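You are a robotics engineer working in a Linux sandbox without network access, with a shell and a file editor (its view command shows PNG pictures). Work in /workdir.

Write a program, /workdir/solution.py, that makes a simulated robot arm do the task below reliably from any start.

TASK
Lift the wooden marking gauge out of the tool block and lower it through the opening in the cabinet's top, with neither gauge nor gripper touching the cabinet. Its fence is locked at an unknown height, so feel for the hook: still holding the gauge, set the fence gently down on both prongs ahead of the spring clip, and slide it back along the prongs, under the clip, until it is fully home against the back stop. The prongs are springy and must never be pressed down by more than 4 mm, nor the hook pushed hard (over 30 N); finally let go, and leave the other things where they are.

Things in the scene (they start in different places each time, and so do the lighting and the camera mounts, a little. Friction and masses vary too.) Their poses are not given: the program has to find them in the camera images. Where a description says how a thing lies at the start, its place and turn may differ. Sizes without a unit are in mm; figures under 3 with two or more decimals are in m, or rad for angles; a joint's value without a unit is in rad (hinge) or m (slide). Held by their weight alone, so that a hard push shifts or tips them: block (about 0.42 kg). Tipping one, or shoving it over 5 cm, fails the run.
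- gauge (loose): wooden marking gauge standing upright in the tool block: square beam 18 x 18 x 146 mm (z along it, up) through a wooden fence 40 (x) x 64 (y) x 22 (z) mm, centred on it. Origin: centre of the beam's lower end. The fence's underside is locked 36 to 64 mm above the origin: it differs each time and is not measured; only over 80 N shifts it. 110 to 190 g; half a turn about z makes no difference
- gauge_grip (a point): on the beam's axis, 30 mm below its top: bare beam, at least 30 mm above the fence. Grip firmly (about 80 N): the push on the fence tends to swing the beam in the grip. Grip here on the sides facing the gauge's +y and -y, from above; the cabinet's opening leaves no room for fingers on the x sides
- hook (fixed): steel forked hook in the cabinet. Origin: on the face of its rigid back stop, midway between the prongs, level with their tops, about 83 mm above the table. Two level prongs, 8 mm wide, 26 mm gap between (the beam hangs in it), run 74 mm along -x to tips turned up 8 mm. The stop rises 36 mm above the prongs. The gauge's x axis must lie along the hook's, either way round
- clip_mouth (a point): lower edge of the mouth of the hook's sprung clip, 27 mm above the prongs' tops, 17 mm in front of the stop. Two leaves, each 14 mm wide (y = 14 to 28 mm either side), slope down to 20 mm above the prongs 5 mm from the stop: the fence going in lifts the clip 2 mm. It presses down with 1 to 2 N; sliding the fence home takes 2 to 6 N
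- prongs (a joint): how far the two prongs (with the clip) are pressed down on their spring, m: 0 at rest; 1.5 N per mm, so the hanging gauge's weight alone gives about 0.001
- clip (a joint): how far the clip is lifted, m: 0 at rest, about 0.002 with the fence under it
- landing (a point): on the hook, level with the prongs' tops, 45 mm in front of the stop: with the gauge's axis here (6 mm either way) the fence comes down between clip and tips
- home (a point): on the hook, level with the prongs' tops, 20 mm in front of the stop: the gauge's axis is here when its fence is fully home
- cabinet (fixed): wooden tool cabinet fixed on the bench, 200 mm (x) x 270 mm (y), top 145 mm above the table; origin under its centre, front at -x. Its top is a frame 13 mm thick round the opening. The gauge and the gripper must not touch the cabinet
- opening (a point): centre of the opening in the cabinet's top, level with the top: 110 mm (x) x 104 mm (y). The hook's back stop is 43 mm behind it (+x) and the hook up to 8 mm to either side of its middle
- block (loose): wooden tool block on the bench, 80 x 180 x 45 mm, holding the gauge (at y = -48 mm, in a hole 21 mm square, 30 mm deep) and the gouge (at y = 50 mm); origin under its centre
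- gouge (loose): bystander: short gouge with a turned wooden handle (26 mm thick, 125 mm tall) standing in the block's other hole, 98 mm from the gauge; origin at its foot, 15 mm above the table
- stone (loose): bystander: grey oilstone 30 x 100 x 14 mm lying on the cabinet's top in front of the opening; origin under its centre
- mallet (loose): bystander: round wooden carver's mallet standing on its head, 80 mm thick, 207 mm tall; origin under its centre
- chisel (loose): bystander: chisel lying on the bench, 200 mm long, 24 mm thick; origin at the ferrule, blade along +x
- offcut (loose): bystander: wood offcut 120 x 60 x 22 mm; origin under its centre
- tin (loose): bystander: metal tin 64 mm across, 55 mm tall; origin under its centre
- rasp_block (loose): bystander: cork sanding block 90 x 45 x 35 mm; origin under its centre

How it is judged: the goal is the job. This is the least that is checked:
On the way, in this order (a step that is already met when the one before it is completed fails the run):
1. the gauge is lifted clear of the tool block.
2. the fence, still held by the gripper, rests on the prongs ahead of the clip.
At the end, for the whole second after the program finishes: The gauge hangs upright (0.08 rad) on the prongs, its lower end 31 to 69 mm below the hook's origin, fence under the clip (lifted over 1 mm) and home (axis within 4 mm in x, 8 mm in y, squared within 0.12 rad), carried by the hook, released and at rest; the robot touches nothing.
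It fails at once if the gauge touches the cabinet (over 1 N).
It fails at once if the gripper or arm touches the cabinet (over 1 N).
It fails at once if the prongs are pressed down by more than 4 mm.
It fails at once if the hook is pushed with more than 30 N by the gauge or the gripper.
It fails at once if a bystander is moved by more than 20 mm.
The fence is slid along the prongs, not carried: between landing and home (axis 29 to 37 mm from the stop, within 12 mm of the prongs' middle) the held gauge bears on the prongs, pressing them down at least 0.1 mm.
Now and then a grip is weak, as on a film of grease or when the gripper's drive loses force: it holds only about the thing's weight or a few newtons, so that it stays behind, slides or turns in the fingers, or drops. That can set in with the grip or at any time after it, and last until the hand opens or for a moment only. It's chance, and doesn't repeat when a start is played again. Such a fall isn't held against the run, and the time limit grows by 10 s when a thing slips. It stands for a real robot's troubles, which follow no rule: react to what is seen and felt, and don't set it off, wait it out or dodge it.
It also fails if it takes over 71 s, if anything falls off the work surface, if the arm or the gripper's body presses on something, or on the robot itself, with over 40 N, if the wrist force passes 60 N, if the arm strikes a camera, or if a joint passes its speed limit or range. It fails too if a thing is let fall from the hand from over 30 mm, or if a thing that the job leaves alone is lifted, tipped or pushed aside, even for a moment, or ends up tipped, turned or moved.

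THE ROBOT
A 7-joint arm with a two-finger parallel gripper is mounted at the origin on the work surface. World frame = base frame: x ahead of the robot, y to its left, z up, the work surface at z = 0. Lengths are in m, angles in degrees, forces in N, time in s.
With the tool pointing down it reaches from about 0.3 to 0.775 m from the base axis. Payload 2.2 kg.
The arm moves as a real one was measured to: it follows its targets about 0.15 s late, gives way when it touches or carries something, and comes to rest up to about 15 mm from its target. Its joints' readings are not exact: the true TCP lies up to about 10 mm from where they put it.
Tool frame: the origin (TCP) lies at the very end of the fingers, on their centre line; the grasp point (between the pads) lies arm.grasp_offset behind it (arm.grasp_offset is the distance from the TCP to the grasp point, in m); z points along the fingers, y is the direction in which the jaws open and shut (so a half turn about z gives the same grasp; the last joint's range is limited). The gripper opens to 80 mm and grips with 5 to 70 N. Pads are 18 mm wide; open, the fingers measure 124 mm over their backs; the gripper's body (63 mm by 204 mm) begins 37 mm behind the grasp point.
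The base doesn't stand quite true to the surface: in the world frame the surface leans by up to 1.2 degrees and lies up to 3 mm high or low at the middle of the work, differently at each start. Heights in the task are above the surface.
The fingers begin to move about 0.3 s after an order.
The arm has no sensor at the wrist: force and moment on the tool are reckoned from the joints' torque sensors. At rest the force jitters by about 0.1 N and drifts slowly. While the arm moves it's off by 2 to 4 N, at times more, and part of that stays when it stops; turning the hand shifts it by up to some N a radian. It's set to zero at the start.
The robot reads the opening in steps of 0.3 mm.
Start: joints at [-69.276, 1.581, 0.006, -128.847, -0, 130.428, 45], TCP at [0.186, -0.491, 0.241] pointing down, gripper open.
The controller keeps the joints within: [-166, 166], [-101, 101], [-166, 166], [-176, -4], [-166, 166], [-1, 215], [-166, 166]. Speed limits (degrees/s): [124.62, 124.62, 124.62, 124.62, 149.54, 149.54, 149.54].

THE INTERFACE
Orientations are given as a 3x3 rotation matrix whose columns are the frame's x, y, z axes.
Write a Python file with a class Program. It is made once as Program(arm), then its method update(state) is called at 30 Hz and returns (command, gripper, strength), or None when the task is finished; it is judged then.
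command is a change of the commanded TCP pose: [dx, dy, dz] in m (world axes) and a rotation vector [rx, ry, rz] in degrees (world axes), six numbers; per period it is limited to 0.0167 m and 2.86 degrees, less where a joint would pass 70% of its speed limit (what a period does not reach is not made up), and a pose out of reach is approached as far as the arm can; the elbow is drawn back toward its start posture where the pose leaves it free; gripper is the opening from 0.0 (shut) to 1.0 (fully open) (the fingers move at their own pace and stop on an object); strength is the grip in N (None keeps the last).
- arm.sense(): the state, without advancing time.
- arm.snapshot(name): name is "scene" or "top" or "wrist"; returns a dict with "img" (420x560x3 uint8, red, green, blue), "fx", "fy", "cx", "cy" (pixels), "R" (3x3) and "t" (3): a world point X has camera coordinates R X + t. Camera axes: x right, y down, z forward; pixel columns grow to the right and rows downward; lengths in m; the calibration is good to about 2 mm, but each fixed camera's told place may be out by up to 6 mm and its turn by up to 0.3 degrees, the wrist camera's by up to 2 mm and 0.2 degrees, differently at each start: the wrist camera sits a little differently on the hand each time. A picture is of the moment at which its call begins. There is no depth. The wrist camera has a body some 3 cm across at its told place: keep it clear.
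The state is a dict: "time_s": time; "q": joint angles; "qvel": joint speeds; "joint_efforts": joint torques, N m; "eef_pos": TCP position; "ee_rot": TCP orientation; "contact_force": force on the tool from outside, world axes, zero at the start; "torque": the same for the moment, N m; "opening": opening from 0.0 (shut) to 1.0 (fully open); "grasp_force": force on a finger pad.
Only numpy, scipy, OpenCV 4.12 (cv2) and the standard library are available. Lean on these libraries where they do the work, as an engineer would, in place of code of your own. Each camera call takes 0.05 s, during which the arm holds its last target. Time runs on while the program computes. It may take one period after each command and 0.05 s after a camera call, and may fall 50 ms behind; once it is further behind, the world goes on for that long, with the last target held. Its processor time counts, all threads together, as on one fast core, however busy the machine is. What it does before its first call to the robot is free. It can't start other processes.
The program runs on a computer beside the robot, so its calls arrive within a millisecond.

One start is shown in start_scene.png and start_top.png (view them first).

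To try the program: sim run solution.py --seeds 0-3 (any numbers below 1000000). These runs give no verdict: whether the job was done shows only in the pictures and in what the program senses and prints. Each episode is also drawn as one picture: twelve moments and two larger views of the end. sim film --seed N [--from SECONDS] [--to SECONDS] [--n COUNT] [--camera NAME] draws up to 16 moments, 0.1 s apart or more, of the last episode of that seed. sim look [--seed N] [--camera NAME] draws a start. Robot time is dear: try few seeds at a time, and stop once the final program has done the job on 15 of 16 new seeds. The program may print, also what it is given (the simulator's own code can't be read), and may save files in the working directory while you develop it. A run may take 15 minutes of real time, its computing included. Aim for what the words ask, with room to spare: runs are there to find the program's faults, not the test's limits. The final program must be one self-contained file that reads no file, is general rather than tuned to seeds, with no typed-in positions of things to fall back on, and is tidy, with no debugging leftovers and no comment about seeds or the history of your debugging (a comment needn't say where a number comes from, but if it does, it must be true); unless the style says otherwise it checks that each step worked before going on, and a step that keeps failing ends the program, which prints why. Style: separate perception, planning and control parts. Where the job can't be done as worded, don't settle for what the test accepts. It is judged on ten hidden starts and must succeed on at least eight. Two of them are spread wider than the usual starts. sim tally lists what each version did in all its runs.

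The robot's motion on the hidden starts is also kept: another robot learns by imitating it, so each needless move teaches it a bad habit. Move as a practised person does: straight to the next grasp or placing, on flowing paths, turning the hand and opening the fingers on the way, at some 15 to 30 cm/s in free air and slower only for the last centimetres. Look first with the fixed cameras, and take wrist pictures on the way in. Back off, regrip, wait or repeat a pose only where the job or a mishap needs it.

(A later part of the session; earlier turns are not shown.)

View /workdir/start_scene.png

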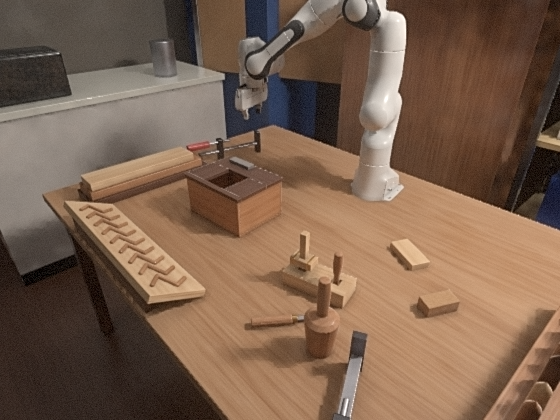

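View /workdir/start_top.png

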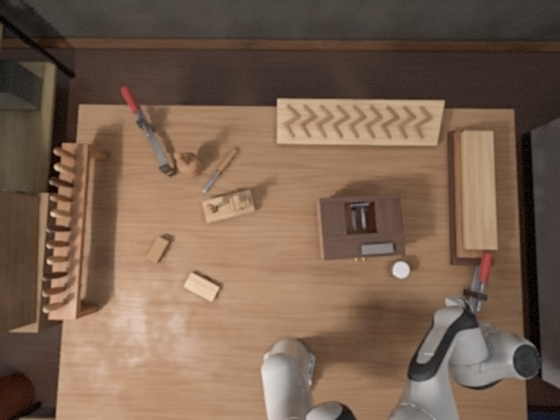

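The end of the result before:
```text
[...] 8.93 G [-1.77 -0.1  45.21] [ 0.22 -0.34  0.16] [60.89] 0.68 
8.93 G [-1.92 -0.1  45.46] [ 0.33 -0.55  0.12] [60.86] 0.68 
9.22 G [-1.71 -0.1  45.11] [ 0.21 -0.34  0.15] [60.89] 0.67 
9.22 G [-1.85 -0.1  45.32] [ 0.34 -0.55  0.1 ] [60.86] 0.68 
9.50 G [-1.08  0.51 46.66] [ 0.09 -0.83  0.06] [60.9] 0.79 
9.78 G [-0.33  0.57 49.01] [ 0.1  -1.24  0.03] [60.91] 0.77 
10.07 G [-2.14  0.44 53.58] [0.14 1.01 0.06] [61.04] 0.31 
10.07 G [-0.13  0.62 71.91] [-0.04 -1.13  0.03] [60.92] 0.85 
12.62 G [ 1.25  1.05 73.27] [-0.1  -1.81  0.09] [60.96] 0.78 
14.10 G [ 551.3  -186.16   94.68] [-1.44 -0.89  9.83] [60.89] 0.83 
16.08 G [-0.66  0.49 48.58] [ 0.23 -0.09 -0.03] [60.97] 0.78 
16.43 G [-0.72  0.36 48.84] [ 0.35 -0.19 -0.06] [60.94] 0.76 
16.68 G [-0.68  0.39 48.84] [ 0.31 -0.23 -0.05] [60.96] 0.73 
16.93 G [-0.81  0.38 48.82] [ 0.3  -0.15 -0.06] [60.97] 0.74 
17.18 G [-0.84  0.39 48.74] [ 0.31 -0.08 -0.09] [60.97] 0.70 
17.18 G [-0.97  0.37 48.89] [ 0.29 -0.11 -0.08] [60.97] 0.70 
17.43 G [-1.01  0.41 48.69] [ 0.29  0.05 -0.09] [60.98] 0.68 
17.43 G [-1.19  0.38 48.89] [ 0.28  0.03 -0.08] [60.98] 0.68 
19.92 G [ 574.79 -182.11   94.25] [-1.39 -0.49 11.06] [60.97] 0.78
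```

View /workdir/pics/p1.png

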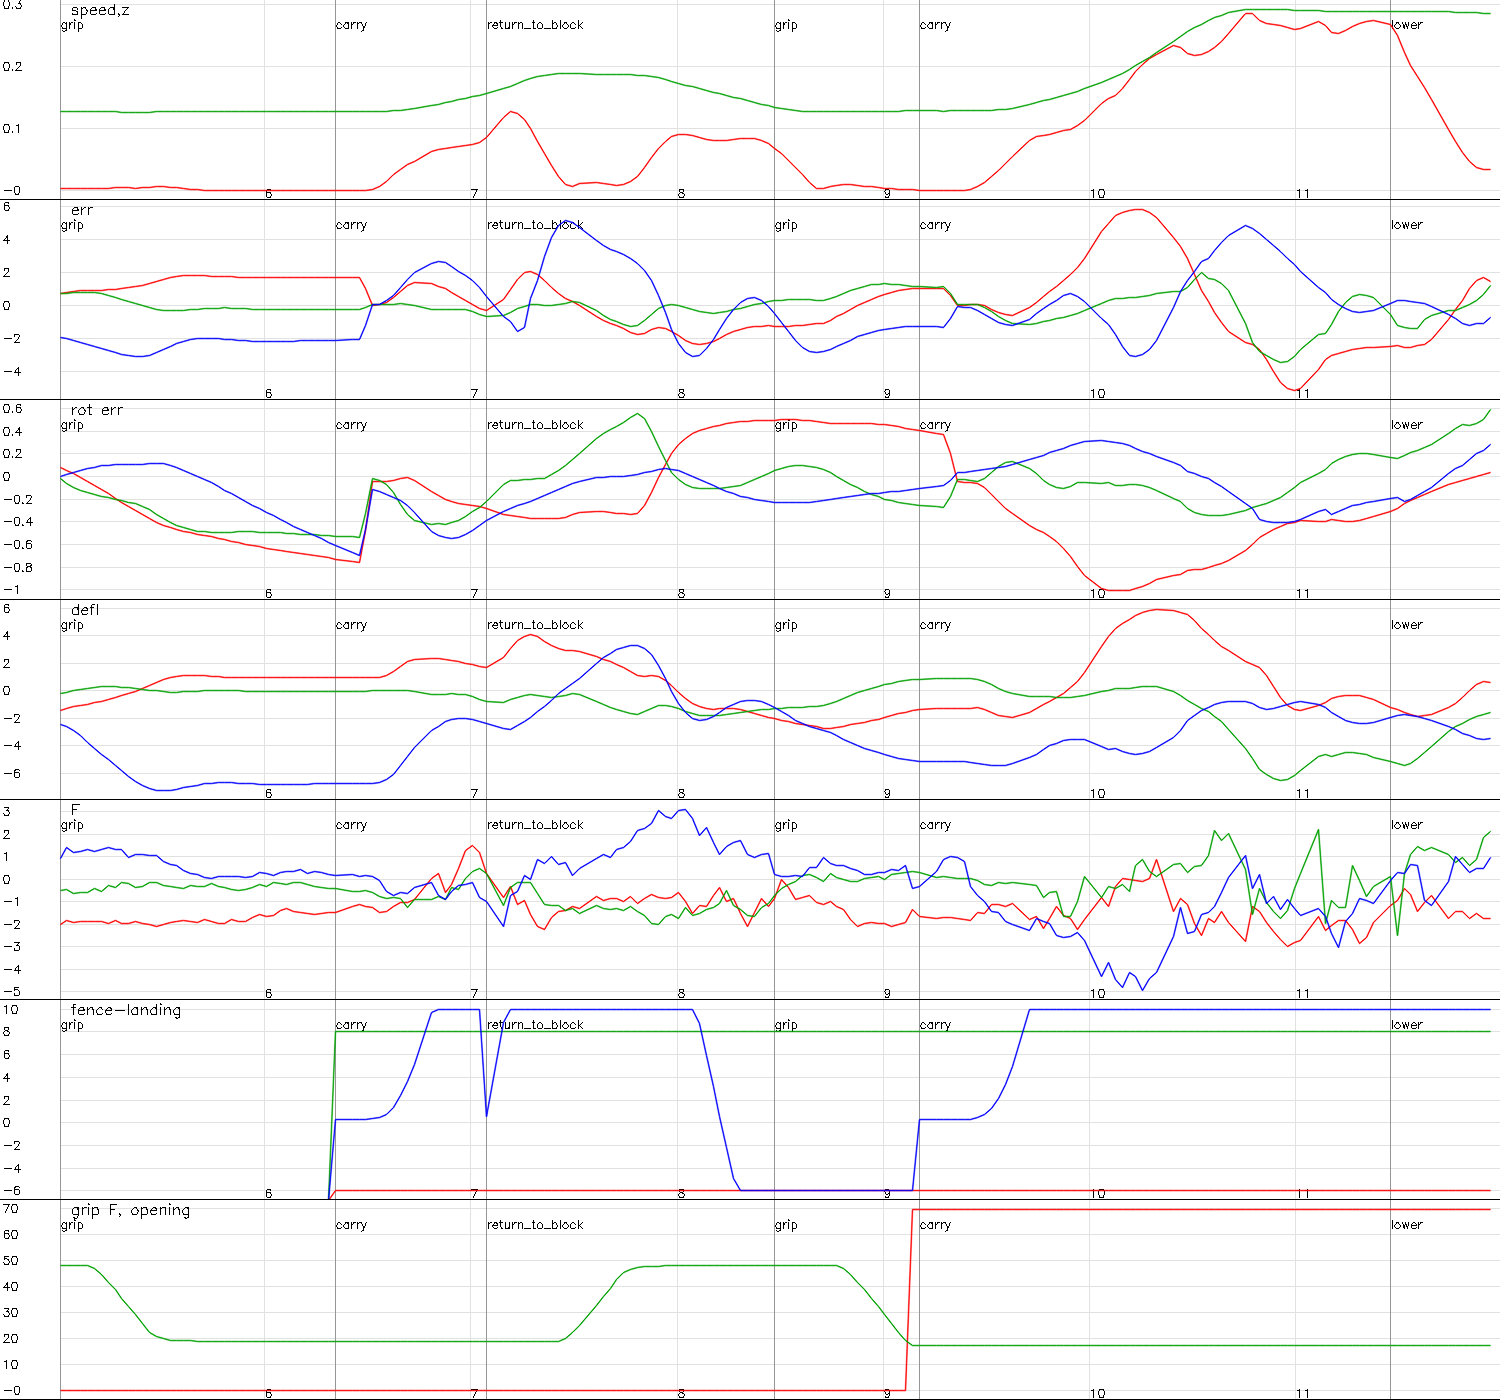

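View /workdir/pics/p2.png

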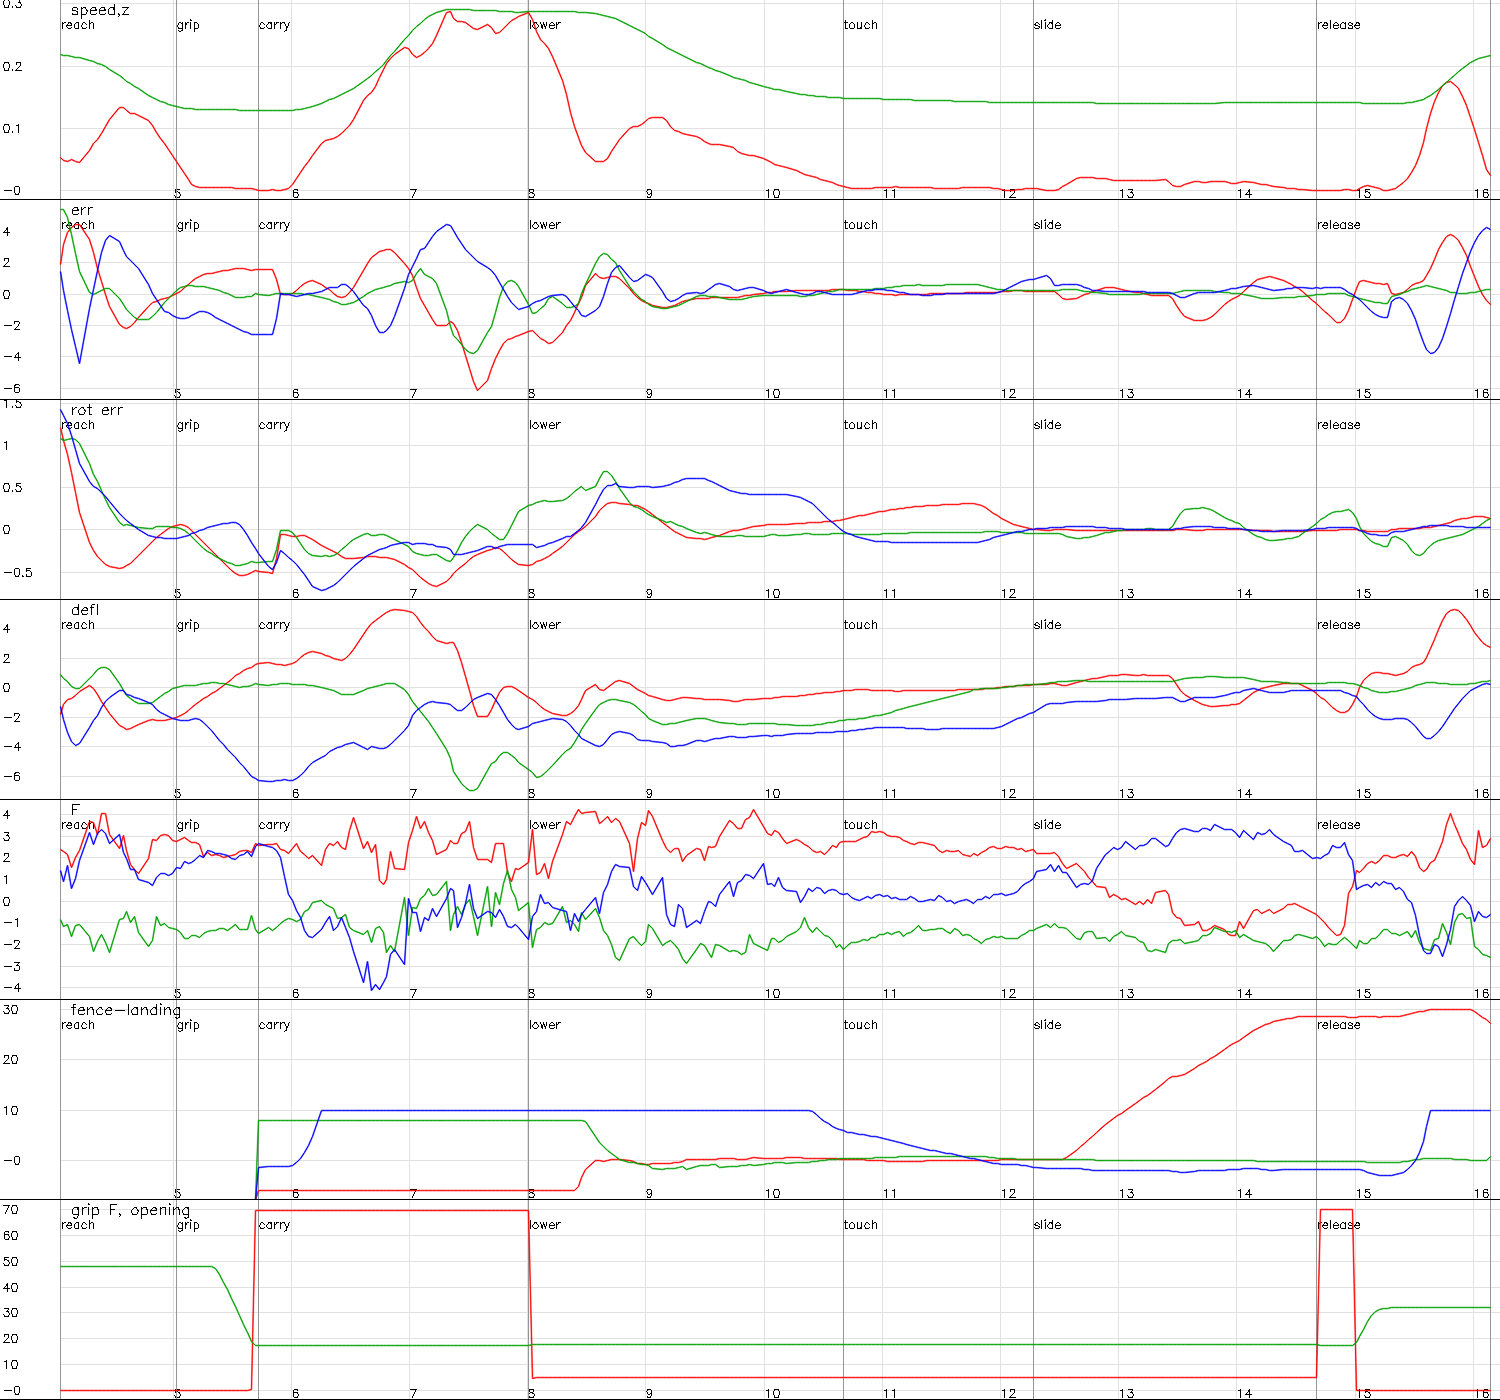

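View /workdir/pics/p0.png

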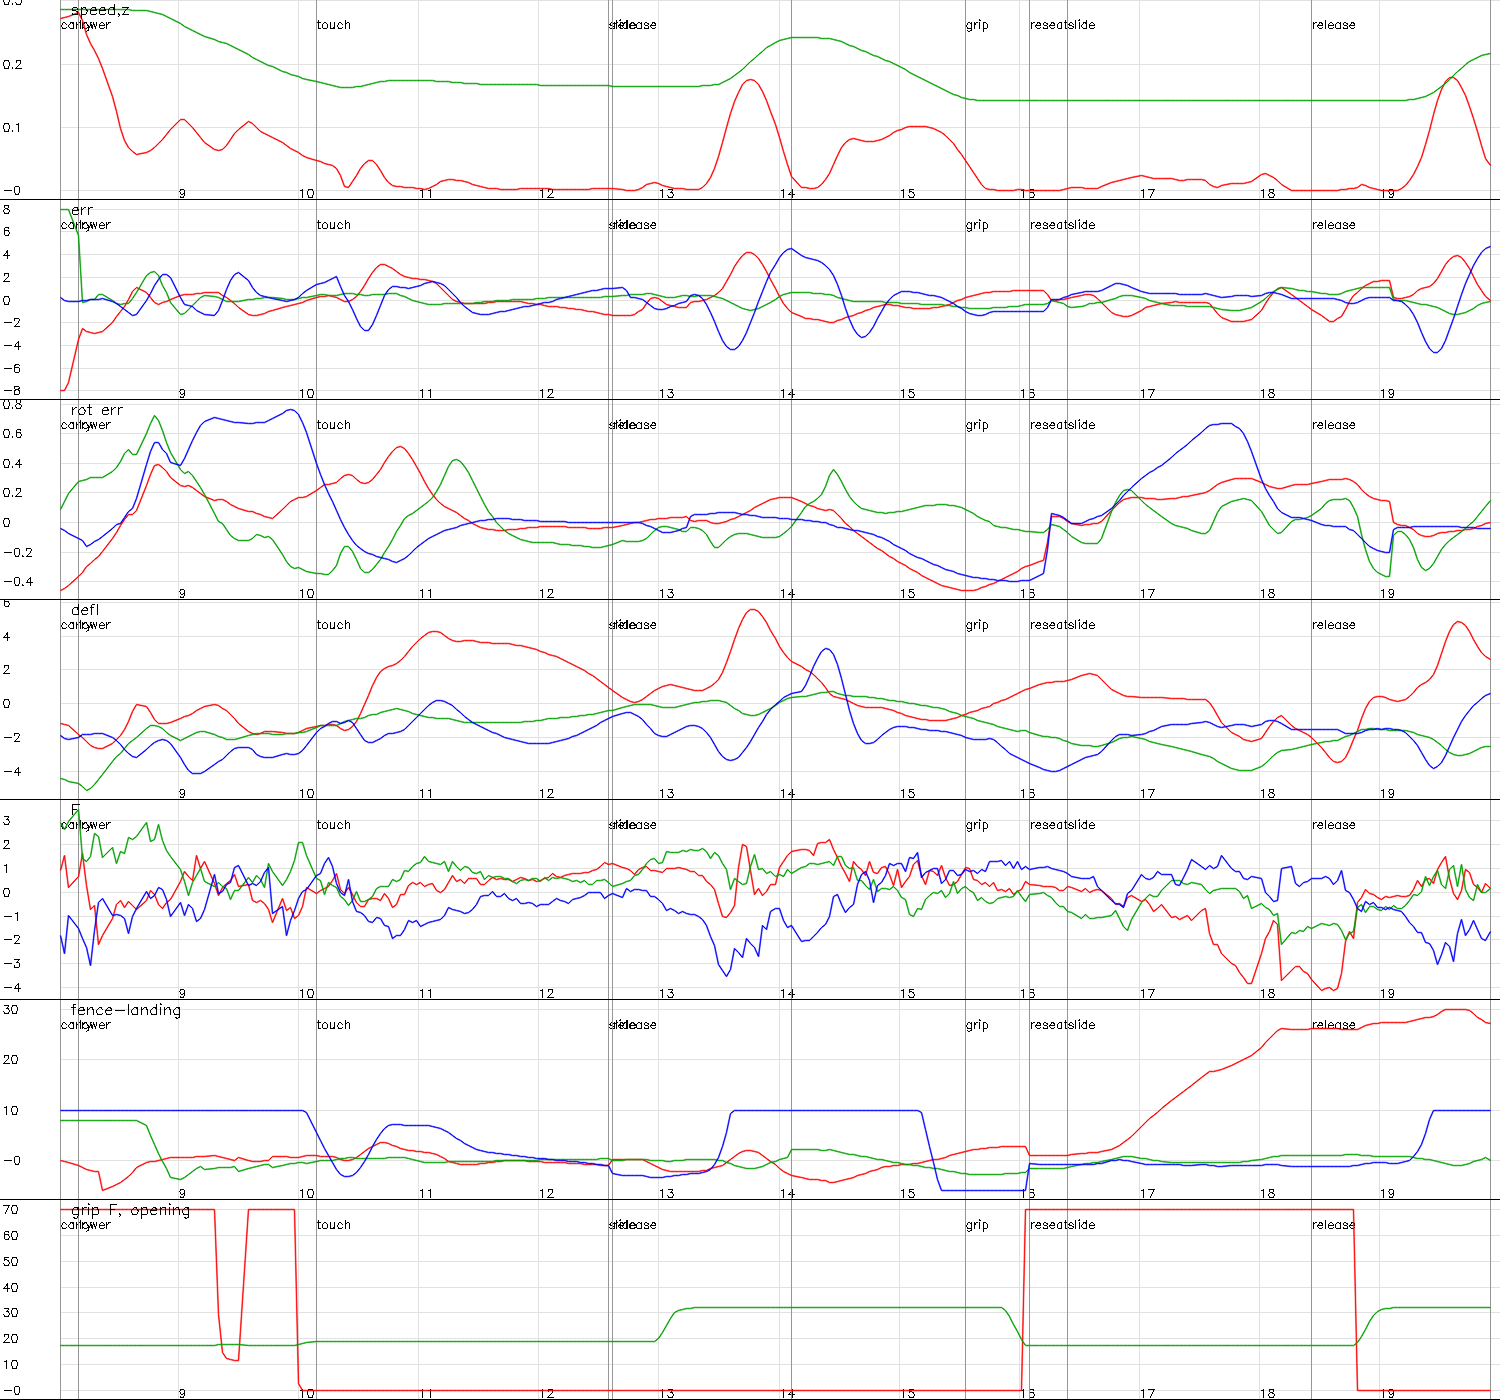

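```bash
cd /workdir; cat > stress.py <<'E'
import pickle,sys,glob,time
S={};exec(open('solution.py').read(),S); globals().update({k:v for k,v in S.items() if k[0]!='_'})
np.set_printoptions(precision=1,suppress=True,linewidth=170)
rng=np.random.default_rng(0)
for fn in sorted(glob.glob('data/run_*.pkl')):
    log,pics,fits=pickle.load(open(fn,'rb'))
    top,sc=View(pics[0][2]),View(pics[1][2]); c0,b0=find_cabinet(top),find_block(top,sc)
    W=[f for f in fits if pics[f['pic']][0]=='wrist']
    fb=[f for f in W if f['model']==1][0]; G=[f for f in W if f['model']==0]; C=[f for f in W if f['model']==2]
    if len(C)<3: continue
    out=[]
    v=View(pics[fb['pic']][2]); ref=G[2]; res=[]
    for k in range(20):
        e=Estimate(BLOCK,fb['pose'],b0.shape,b0.covariance).moved(np.r_[rng.uniform(-1,1,6)*[.017,.017,.012,.02,.02,.06],0])
        g=fit(gauge_in(fit(e,v,fb['covers'])),v,fb['covers']); res.append((np.linalg.norm(grasp_pose(g,0)[:3,3]-grasp_pose(Estimate(GAUGE,ref['pose'],ref['shape'],0),0)[:3,3])*1e3,g.quality))
    r=np.array(res); bad=r[:,0]>5
    s='%s off B %s C %s | G bad %d q(bad) %.2f q(good) %.2f'%(fn[9:13],(fb['pose'][:3,3]-b0.pose[:3,3])*1e3,(C[0]['pose'][:3,3]-c0.pose[:3,3])*1e3,bad.sum(),r[bad,1].max(initial=0),r[~bad,1].min(initial=1))
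    v=View(pics[C[0]['pic']][2]); ref=hook_pose(Estimate(CABINET,C[2]['pose'],C[2]['shape'],0)); res=[]
    for k in range(20):
        e=Estimate(CABINET,C[0]['pose'],[0,C[0]['shape'][1]+rng.uniform(-9,9)*1e-3,0],c0.covariance).moved(np.r_[rng.uniform(-1,1,6)*[.017,.017,.012,.02,.02,.04],0,0,0])
        g=fit(e,v,C[0]['covers'],4); res.append((np.linalg.norm((hook_pose(g)-ref)[:2,3])*1e3,g.quality))
    r=np.array(res); bad=r[:,0]>2.5
    print(s,'| C bad %d q(bad) %.2f q(good) %.2f'%(bad.sum(),r[bad,1].max(initial=0),r[~bad,1].min(initial=1)))
E
python3 stress.py
```

```text
0637 off B [ 8.5 -3.   2. ] C [ 2.9 -8.   4.6] | G bad 9 q(bad) 0.77 q(good) 0.74 | C bad 0 q(bad) 0.00 q(good) 0.71
0916 off B [14.4 -8.   3.7] C [  5.2 -13.    9.5] | G bad 0 q(bad) 0.00 q(good) 0.79 | C bad 0 q(bad) 0.00 q(good) 0.82
1414 off B [ 7.5 -3.7  6.3] C [ 5.  -9.1  6.6] | G bad 0 q(bad) 0.00 q(good) 0.81 | C bad 0 q(bad) 0.00 q(good) 0.72
1517 off B [10.6  0.9  5.8] C [ 7.5 -5.2  6.5] | G bad 0 q(bad) 0.00 q(good) 0.85 | C bad 0 q(bad) 0.00 q(good) 0.75
1704 off B [12.6 -4.   6.4] C [ 8.7 -7.2  4.3] | G bad 0 q(bad) 0.00 q(good) 0.80 | C bad 0 q(bad) 0.00 q(good) 0.87
2227 off B [ 9.9  1.4 -0. ] C [  7.2 -12.9   0.3] | G bad 16 q(bad) 0.53 q(good) 0.38 | C bad 13 q(bad) 0.73 q(good) 0.69
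2663 off B [ 14.9 -12.8   4.6] C [  9.7 -15.8   6.7] | G bad 0 q(bad) 0.00 q(good) 0.83 | C bad 0 q(bad) 0.00 q(good) 0.91
3875 off B [ 5.1 -7.1  8.4] C [ 0.  -9.2  7.8] | G bad 2 q(bad) 0.38 q(good) 0.81 | C bad 0 q(bad) 0.00 q(good) 0.72
3881 off B [ 3.5 -4.9  4.7] C [-2.1 -8.9  2.2] | G bad 2 q(bad) 0.36 q(good) 0.74 | C bad 0 q(bad) 0.00 q(good) 0.79
5468 off B [12.1 -6.7 -0.2] C [  8.4 -10.6  10.2] | G bad 2 q(bad) 0.82 q(good) 0.85 | C bad 0 q(bad) 0.00 q(good) 0.93
7327 off B [ 2.2 -5.   2.7] C [ -1.1 -13.9   8.5] | G bad 1 q(bad) 0.36 q(good) 0.69 | C bad 0 q(bad) 0.00 q(good) 0.81
7703 off B [12.7  0.2  1.9] C [ 6.8 -6.5 10.6] | G bad 4 q(bad) 0.68 q(good) 0.72 | C bad 0 q(bad) 0.00 q(good) 0.88
7946 off B [11.1  3.3  4.6] C [ 2.7 -6.3  3.3] | G bad 0 q(bad) 0.00 q(good) 0.84 | C bad 0 q(bad) 0.00 q(good) 0.93
7971 off B [ 1.3 -8.8  4.2] C [ -1.4 -13.7   7. ] | G bad 1 q(bad) 0.32 q(good) 0.85 | C bad 0 q(bad) 0.00 q(good) 0.74
9210 off B [13.6 -5.7  3.7] C [  8.1 -11.5   7.3] | G bad 1 q(bad) 0.43 q(good) 0.75 | C bad 0 q(bad) 0.00 q(good) 0.75
9377 off B [14.6  2.  -3.7] C [  7.1 -12.9   3.3] | G bad 4 q(bad) 0.59 q(good) 0.56 | C bad 11 q(bad) 0.75 q(good) 0.66
```

```bash
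cd /workdir; python3 show.py 2227 0 12; cp pics/s.png pics/t.png; python3 show.py 9377 0 12 | grep -v '^ *[6-9].* G'; python3 show.py 0637 0 5
```

View /workdir/pics/t.png

View /workdir/pics/s.png

```text
3.61 B [409.78 328.14   0.08] [ 0.82 -0.18 22.78] [50.] 0.50 
3.61 G [426.29 281.91  77.87] [ 1.77 -2.03 19.97] [61.49] 0.46 
3.86 B [410.19 325.47   8.21] [ 0.07  0.41 22.36] [50.] 0.45 
3.86 G [427.44 280.21  84.21] [ 1.09 -0.17 20.88] [59.7] 0.56 
4.11 G [427.05 278.83  84.36] [ 0.68 -0.32 21.1 ] [60.67] 0.78 
4.36 G [426.93 278.84  83.83] [ 0.62 -0.28 20.83] [60.7] 0.75 
4.61 G [426.34 279.5   83.52] [ 0.66 -0.44 20.89] [60.55] 0.77 
5.66 G [-1.61 -1.84 45.79] [-0.01 -0.27  0.13] [60.58] 0.70 
6.08 G [-1.4  -1.83 45.3 ] [ 0.05 -0.51  0.2 ] [60.58] 0.65 
6.08 G [-1.38 -1.83 45.24] [ 0.05 -0.56  0.19] [60.58] 0.63 
6.08 G [-2.2  -2.2  45.69] [0.76 0.58 0.32] [60.65] 0.61 
6.42 G [-1.37 -1.86 45.39] [ 0.09 -0.58  0.19] [60.58] 0.72 
6.78 G [-1.29 -1.86 45.29] [ 0.03 -0.65  0.22] [60.59] 0.72 
7.12 G [-1.59 -1.92 45.42] [ 0.06 -0.25  0.18] [60.58] 0.70 
7.12 G [-1.49 -1.85 45.  ] [ 0.01 -1.68  0.07] [60.58] 0.67 
7.12 G [ -3.47 -40.23 199.66] [1.12 1.78 2.38] [60.49] 0.27 
7.47 G [-1.39 -1.93 45.51] [-0.01 -0.6   0.18] [60.59] 0.70 
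7.47 G [-1.66 -1.85 44.99] [-0.03 -1.41  0.06] [60.58] 0.72 
7.47 G [ -11.94 -130.72  206.02] [0.52 1.3  8.23] [60.53] 0.23 
7.83 G [-1.28 -1.88 45.31] [-0.   -0.61  0.18] [60.58] 0.76 
8.18 G [-1.48 -1.87 45.29] [-0.07 -0.33  0.19] [60.58] 0.80 
8.53 G [-1.36 -2.01 45.39] [-0.06 -0.68  0.19] [60.6] 0.74 
8.81 G [-1.12 -1.92 45.08] [-0.13 -0.78  0.18] [60.59] 0.67 
8.81 G [-1.07 -1.9  44.92] [-0.12 -0.81  0.18] [60.59] 0.61 
8.81 C [ 598.57 -215.29  145.2 ] [ -0.71  -0.09 -13.91] [-0.11 -7.89  2.1 ] 0.70 [ 638.31 -233.99   85.54]
9.09 G [-1.31 -1.92 45.13] [-0.06 -0.67  0.2 ] [60.59] 0.56 
9.09 G [-1.4  -1.86 45.05] [ 0.04 -0.88  0.19] [60.57] 0.65 
9.09 C [ 598.73 -213.55  145.92] [ -0.71  -0.5  -13.91] [ 0.08 -7.34  3.45] 0.75 [ 639.19 -231.81   87.9 ]
9.38 G [-1.32 -1.85 45.01] [ 0.06 -0.84  0.17] [60.59] 0.61 
9.38 G [-1.38 -1.86 45.02] [ 0.03 -1.    0.15] [60.58] 0.61 
9.38 C [ 598.51 -213.84  146.31] [ -0.8   -0.69 -13.9 ] [ 0.18 -6.85  3.85] 0.83 [ 639.37 -231.74   88.84]
9.66 G [-1.28 -1.79 44.88] [ 0.01 -0.82  0.23] [60.59] 0.61 
9.66 G [-1.31 -1.8  44.83] [-0.01 -0.96  0.21] [60.58] 0.61 
9.66 C [ 598.45 -212.81  146.63] [ -0.75  -0.77 -13.91] [ 0.25 -6.58  3.54] 0.86 [ 639.53 -230.45   88.9 ]
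9.94 G [-1.23 -1.8  44.83] [-0.03 -0.77  0.25] [60.59] 0.59 
9.94 G [-1.21 -1.8  44.72] [-0.03 -0.85  0.24] [60.59] 0.61 
9.94 C [ 598.13 -212.39  146.53] [ -0.65  -0.77 -13.91] [ 0.31 -6.42  3.38] 0.82 [ 639.33 -229.78   88.61]
10.22 G [-1.27 -1.8  44.79] [ 0.01 -0.76  0.24] [60.59] 0.63 
10.22 G [-1.25 -1.8  44.68] [ 0.   -0.85  0.23] [60.58] 0.65 
10.22 C [ 598.2 -212.2  146. ] [ -0.63  -0.82 -13.86] [ 0.36 -6.25  3.31] 0.79 [ 639.55 -229.39   88.05]
10.51 G [-1.34 -1.83 44.81] [ 0.04 -0.58  0.23] [60.58] 0.57 
10.51 G [-1.22 -1.83 44.58] [ 0.02 -0.53  0.23] [60.59] 0.56 
10.51 C [ 598.05 -211.7   145.94] [ -0.58  -0.88 -13.8 ] [ 0.4  -6.19  3.07] 0.81 [ 639.53 -228.76   87.78]
10.79 G [-1.4  -1.8  44.73] [-0.03 -0.55  0.23] [60.59] 0.56 
10.79 G [-1.31 -1.8  44.53] [-0.05 -0.55  0.22] [60.59] 0.56 
10.79 C [ 598.01 -211.32  146.07] [ -0.48  -0.93 -13.77] [ 0.41 -6.17  2.72] 0.81 [ 639.6  -228.25   87.58]
3.48 B [357.92 304.98  -3.77] [ -0.14   0.24 -12.1 ] [50.] 0.53 
3.48 G [348.42 257.94  56.69] [ -0.44  -0.52 -12.98] [45.67] 0.65 
3.73 G [348.25 257.06  57.25] [ -0.78  -0.67 -12.56] [45.73] 0.71 
3.98 G [348.5  256.42  57.13] [ -0.62  -0.88 -12.47] [44.62] 0.78 
4.22 G [348.1  256.96  57.  ] [ -0.38  -1.11 -12.35] [42.99] 0.86 
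4.47 G [347.35 257.64  56.46] [ -0.22  -1.09 -12.36] [42.77] 0.77 
5.49 G [-2.23  0.61 62.44] [ 0.01  0.1  -0.01] [42.76] 0.79 
5.91 G [-1.98  0.54 62.5 ] [ 0.01 -0.17 -0.01] [42.79] 0.84 
8.71 C [ 441.07 -329.3   147.75] [  0.12   0.66 -14.51] [0.06 4.13 0.23] 0.74 [ 483.1  -335.87   85.48]
8.99 C [ 440.43 -327.37  147.08] [ -0.59   0.28 -14.27] [0.24 4.96 1.37] 0.72 [ 483.19 -333.81   86.25]
9.28 C [ 440.13 -325.43  147.09] [ -0.89   0.05 -14.21] [0.3  5.46 2.21] 0.68 [ 483.28 -331.69   87.26]
9.56 C [ 439.99 -325.05  147.16] [ -1.11  -0.09 -14.19] [0.37 5.73 2.04] 0.87 [ 483.39 -331.29   87.27]
9.84 C [ 440.14 -324.42  147.38] [ -1.2   -0.2  -14.18] [0.41 5.91 1.96] 0.85 [ 483.73 -330.6    87.49]
10.12 G [-1.73  0.61 62.46] [ 0.01 -0.08  0.06] [42.76] 0.91 
10.12 C [ 440.15 -324.13  147.45] [ -1.21  -0.27 -14.17] [0.45 6.04 1.86] 0.94 [ 483.89 -330.21   87.52]
10.41 G [-1.71  0.61 62.56] [ 0.01 -0.08  0.06] [42.76] 0.88 
10.41 C [ 440.36 -323.78  147.75] [ -1.21  -0.38 -14.13] [0.49 6.13 1.58] 0.95 [ 484.27 -329.76   87.62]
10.69 G [-1.73  0.59 62.45] [ 0.03 -0.08  0.06] [42.76] 0.86 
10.69 C [ 440.39 -323.26  148.22] [ -1.23  -0.48 -14.14] [0.52 6.18 1.37] 0.91 [ 484.44 -329.24   87.96]
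10.97 G [-1.64  0.59 62.48] [ 0.02 -0.06  0.05] [42.75] 0.89 
10.97 C [ 440.36 -322.87  148.75] [ -1.24  -0.55 -14.13] [0.54 6.25 1.16] 0.81 [ 484.52 -328.8    88.33]
/workdir/plot.py:6: RuntimeWarning: All-NaN slice encountered
  lo,hi=np.nanmin(Y),np.nanmax(Y); hi=max(hi,lo+1e-6); m=(hi-lo)*.05; lo-=m;hi+=m
Traceback (most recent call last):
  File "/workdir/show.py", line 12, in <module>
    plot(t,[('speed,z',np.c_[v,A('eef_pos')[:,2]]),('err',np.clip(e[:,:3]*1e3,-8,8)),('rot err',np.clip(e[:,3:]/DEG,-3,3)),('defl',np.clip(A('defl')[:,:3]*1e3,-20,20)),('F',A('contact_force')),('fence-landing',np.clip((A('fp')-(LANDING,0,0))*1e3,-6,[30,8,10])),('grip F, opening',np.c_[A('grasp_force'),A('opening')*80])],'pics/p0.png',tags=list(A('tag')),H=200)
    ~~~~^^^^^^^^^^^^^^^^^^^^^^^^^^^^^^^^^^^^^^^^^^^^^^^^^^^^^^^^^^^^^^^^^^^^^^^^^^^^^^^^^^^^^^^^^^^^^^^^^^^^^^^^^^^^^^^^^^^^^^^^^^^^^^^^^^^^^^^^^^^^^^^^^^^^^^^^^^^^^^^^^^^^^^^^^^^^^^^^^^^^^^^^^^^^^^^^^^^^^^^^^^^^^^^^^^^^^^^^^^^^^^^^^^^^^^^^^^^^^^^^^^^^^^^^^^^^^^^^^^^^^^^^^^^^^^^^^^^^^^^^^^^^^^^^^^^^^^^^^^^^^^^^^^^^^^^^^^^^^^^^^^^^^^^^^^^^^^^^^^^^^^^^^^^^^^^^^^
  File "/workdir/plot.py", line 9, in plot
    for y in np.arange(np.ceil(lo/s),hi/s)*s:
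             ~~~~~~~~~^^^^^^^^^^^^^^^^^^^^
ValueError: arange: cannot compute length
```

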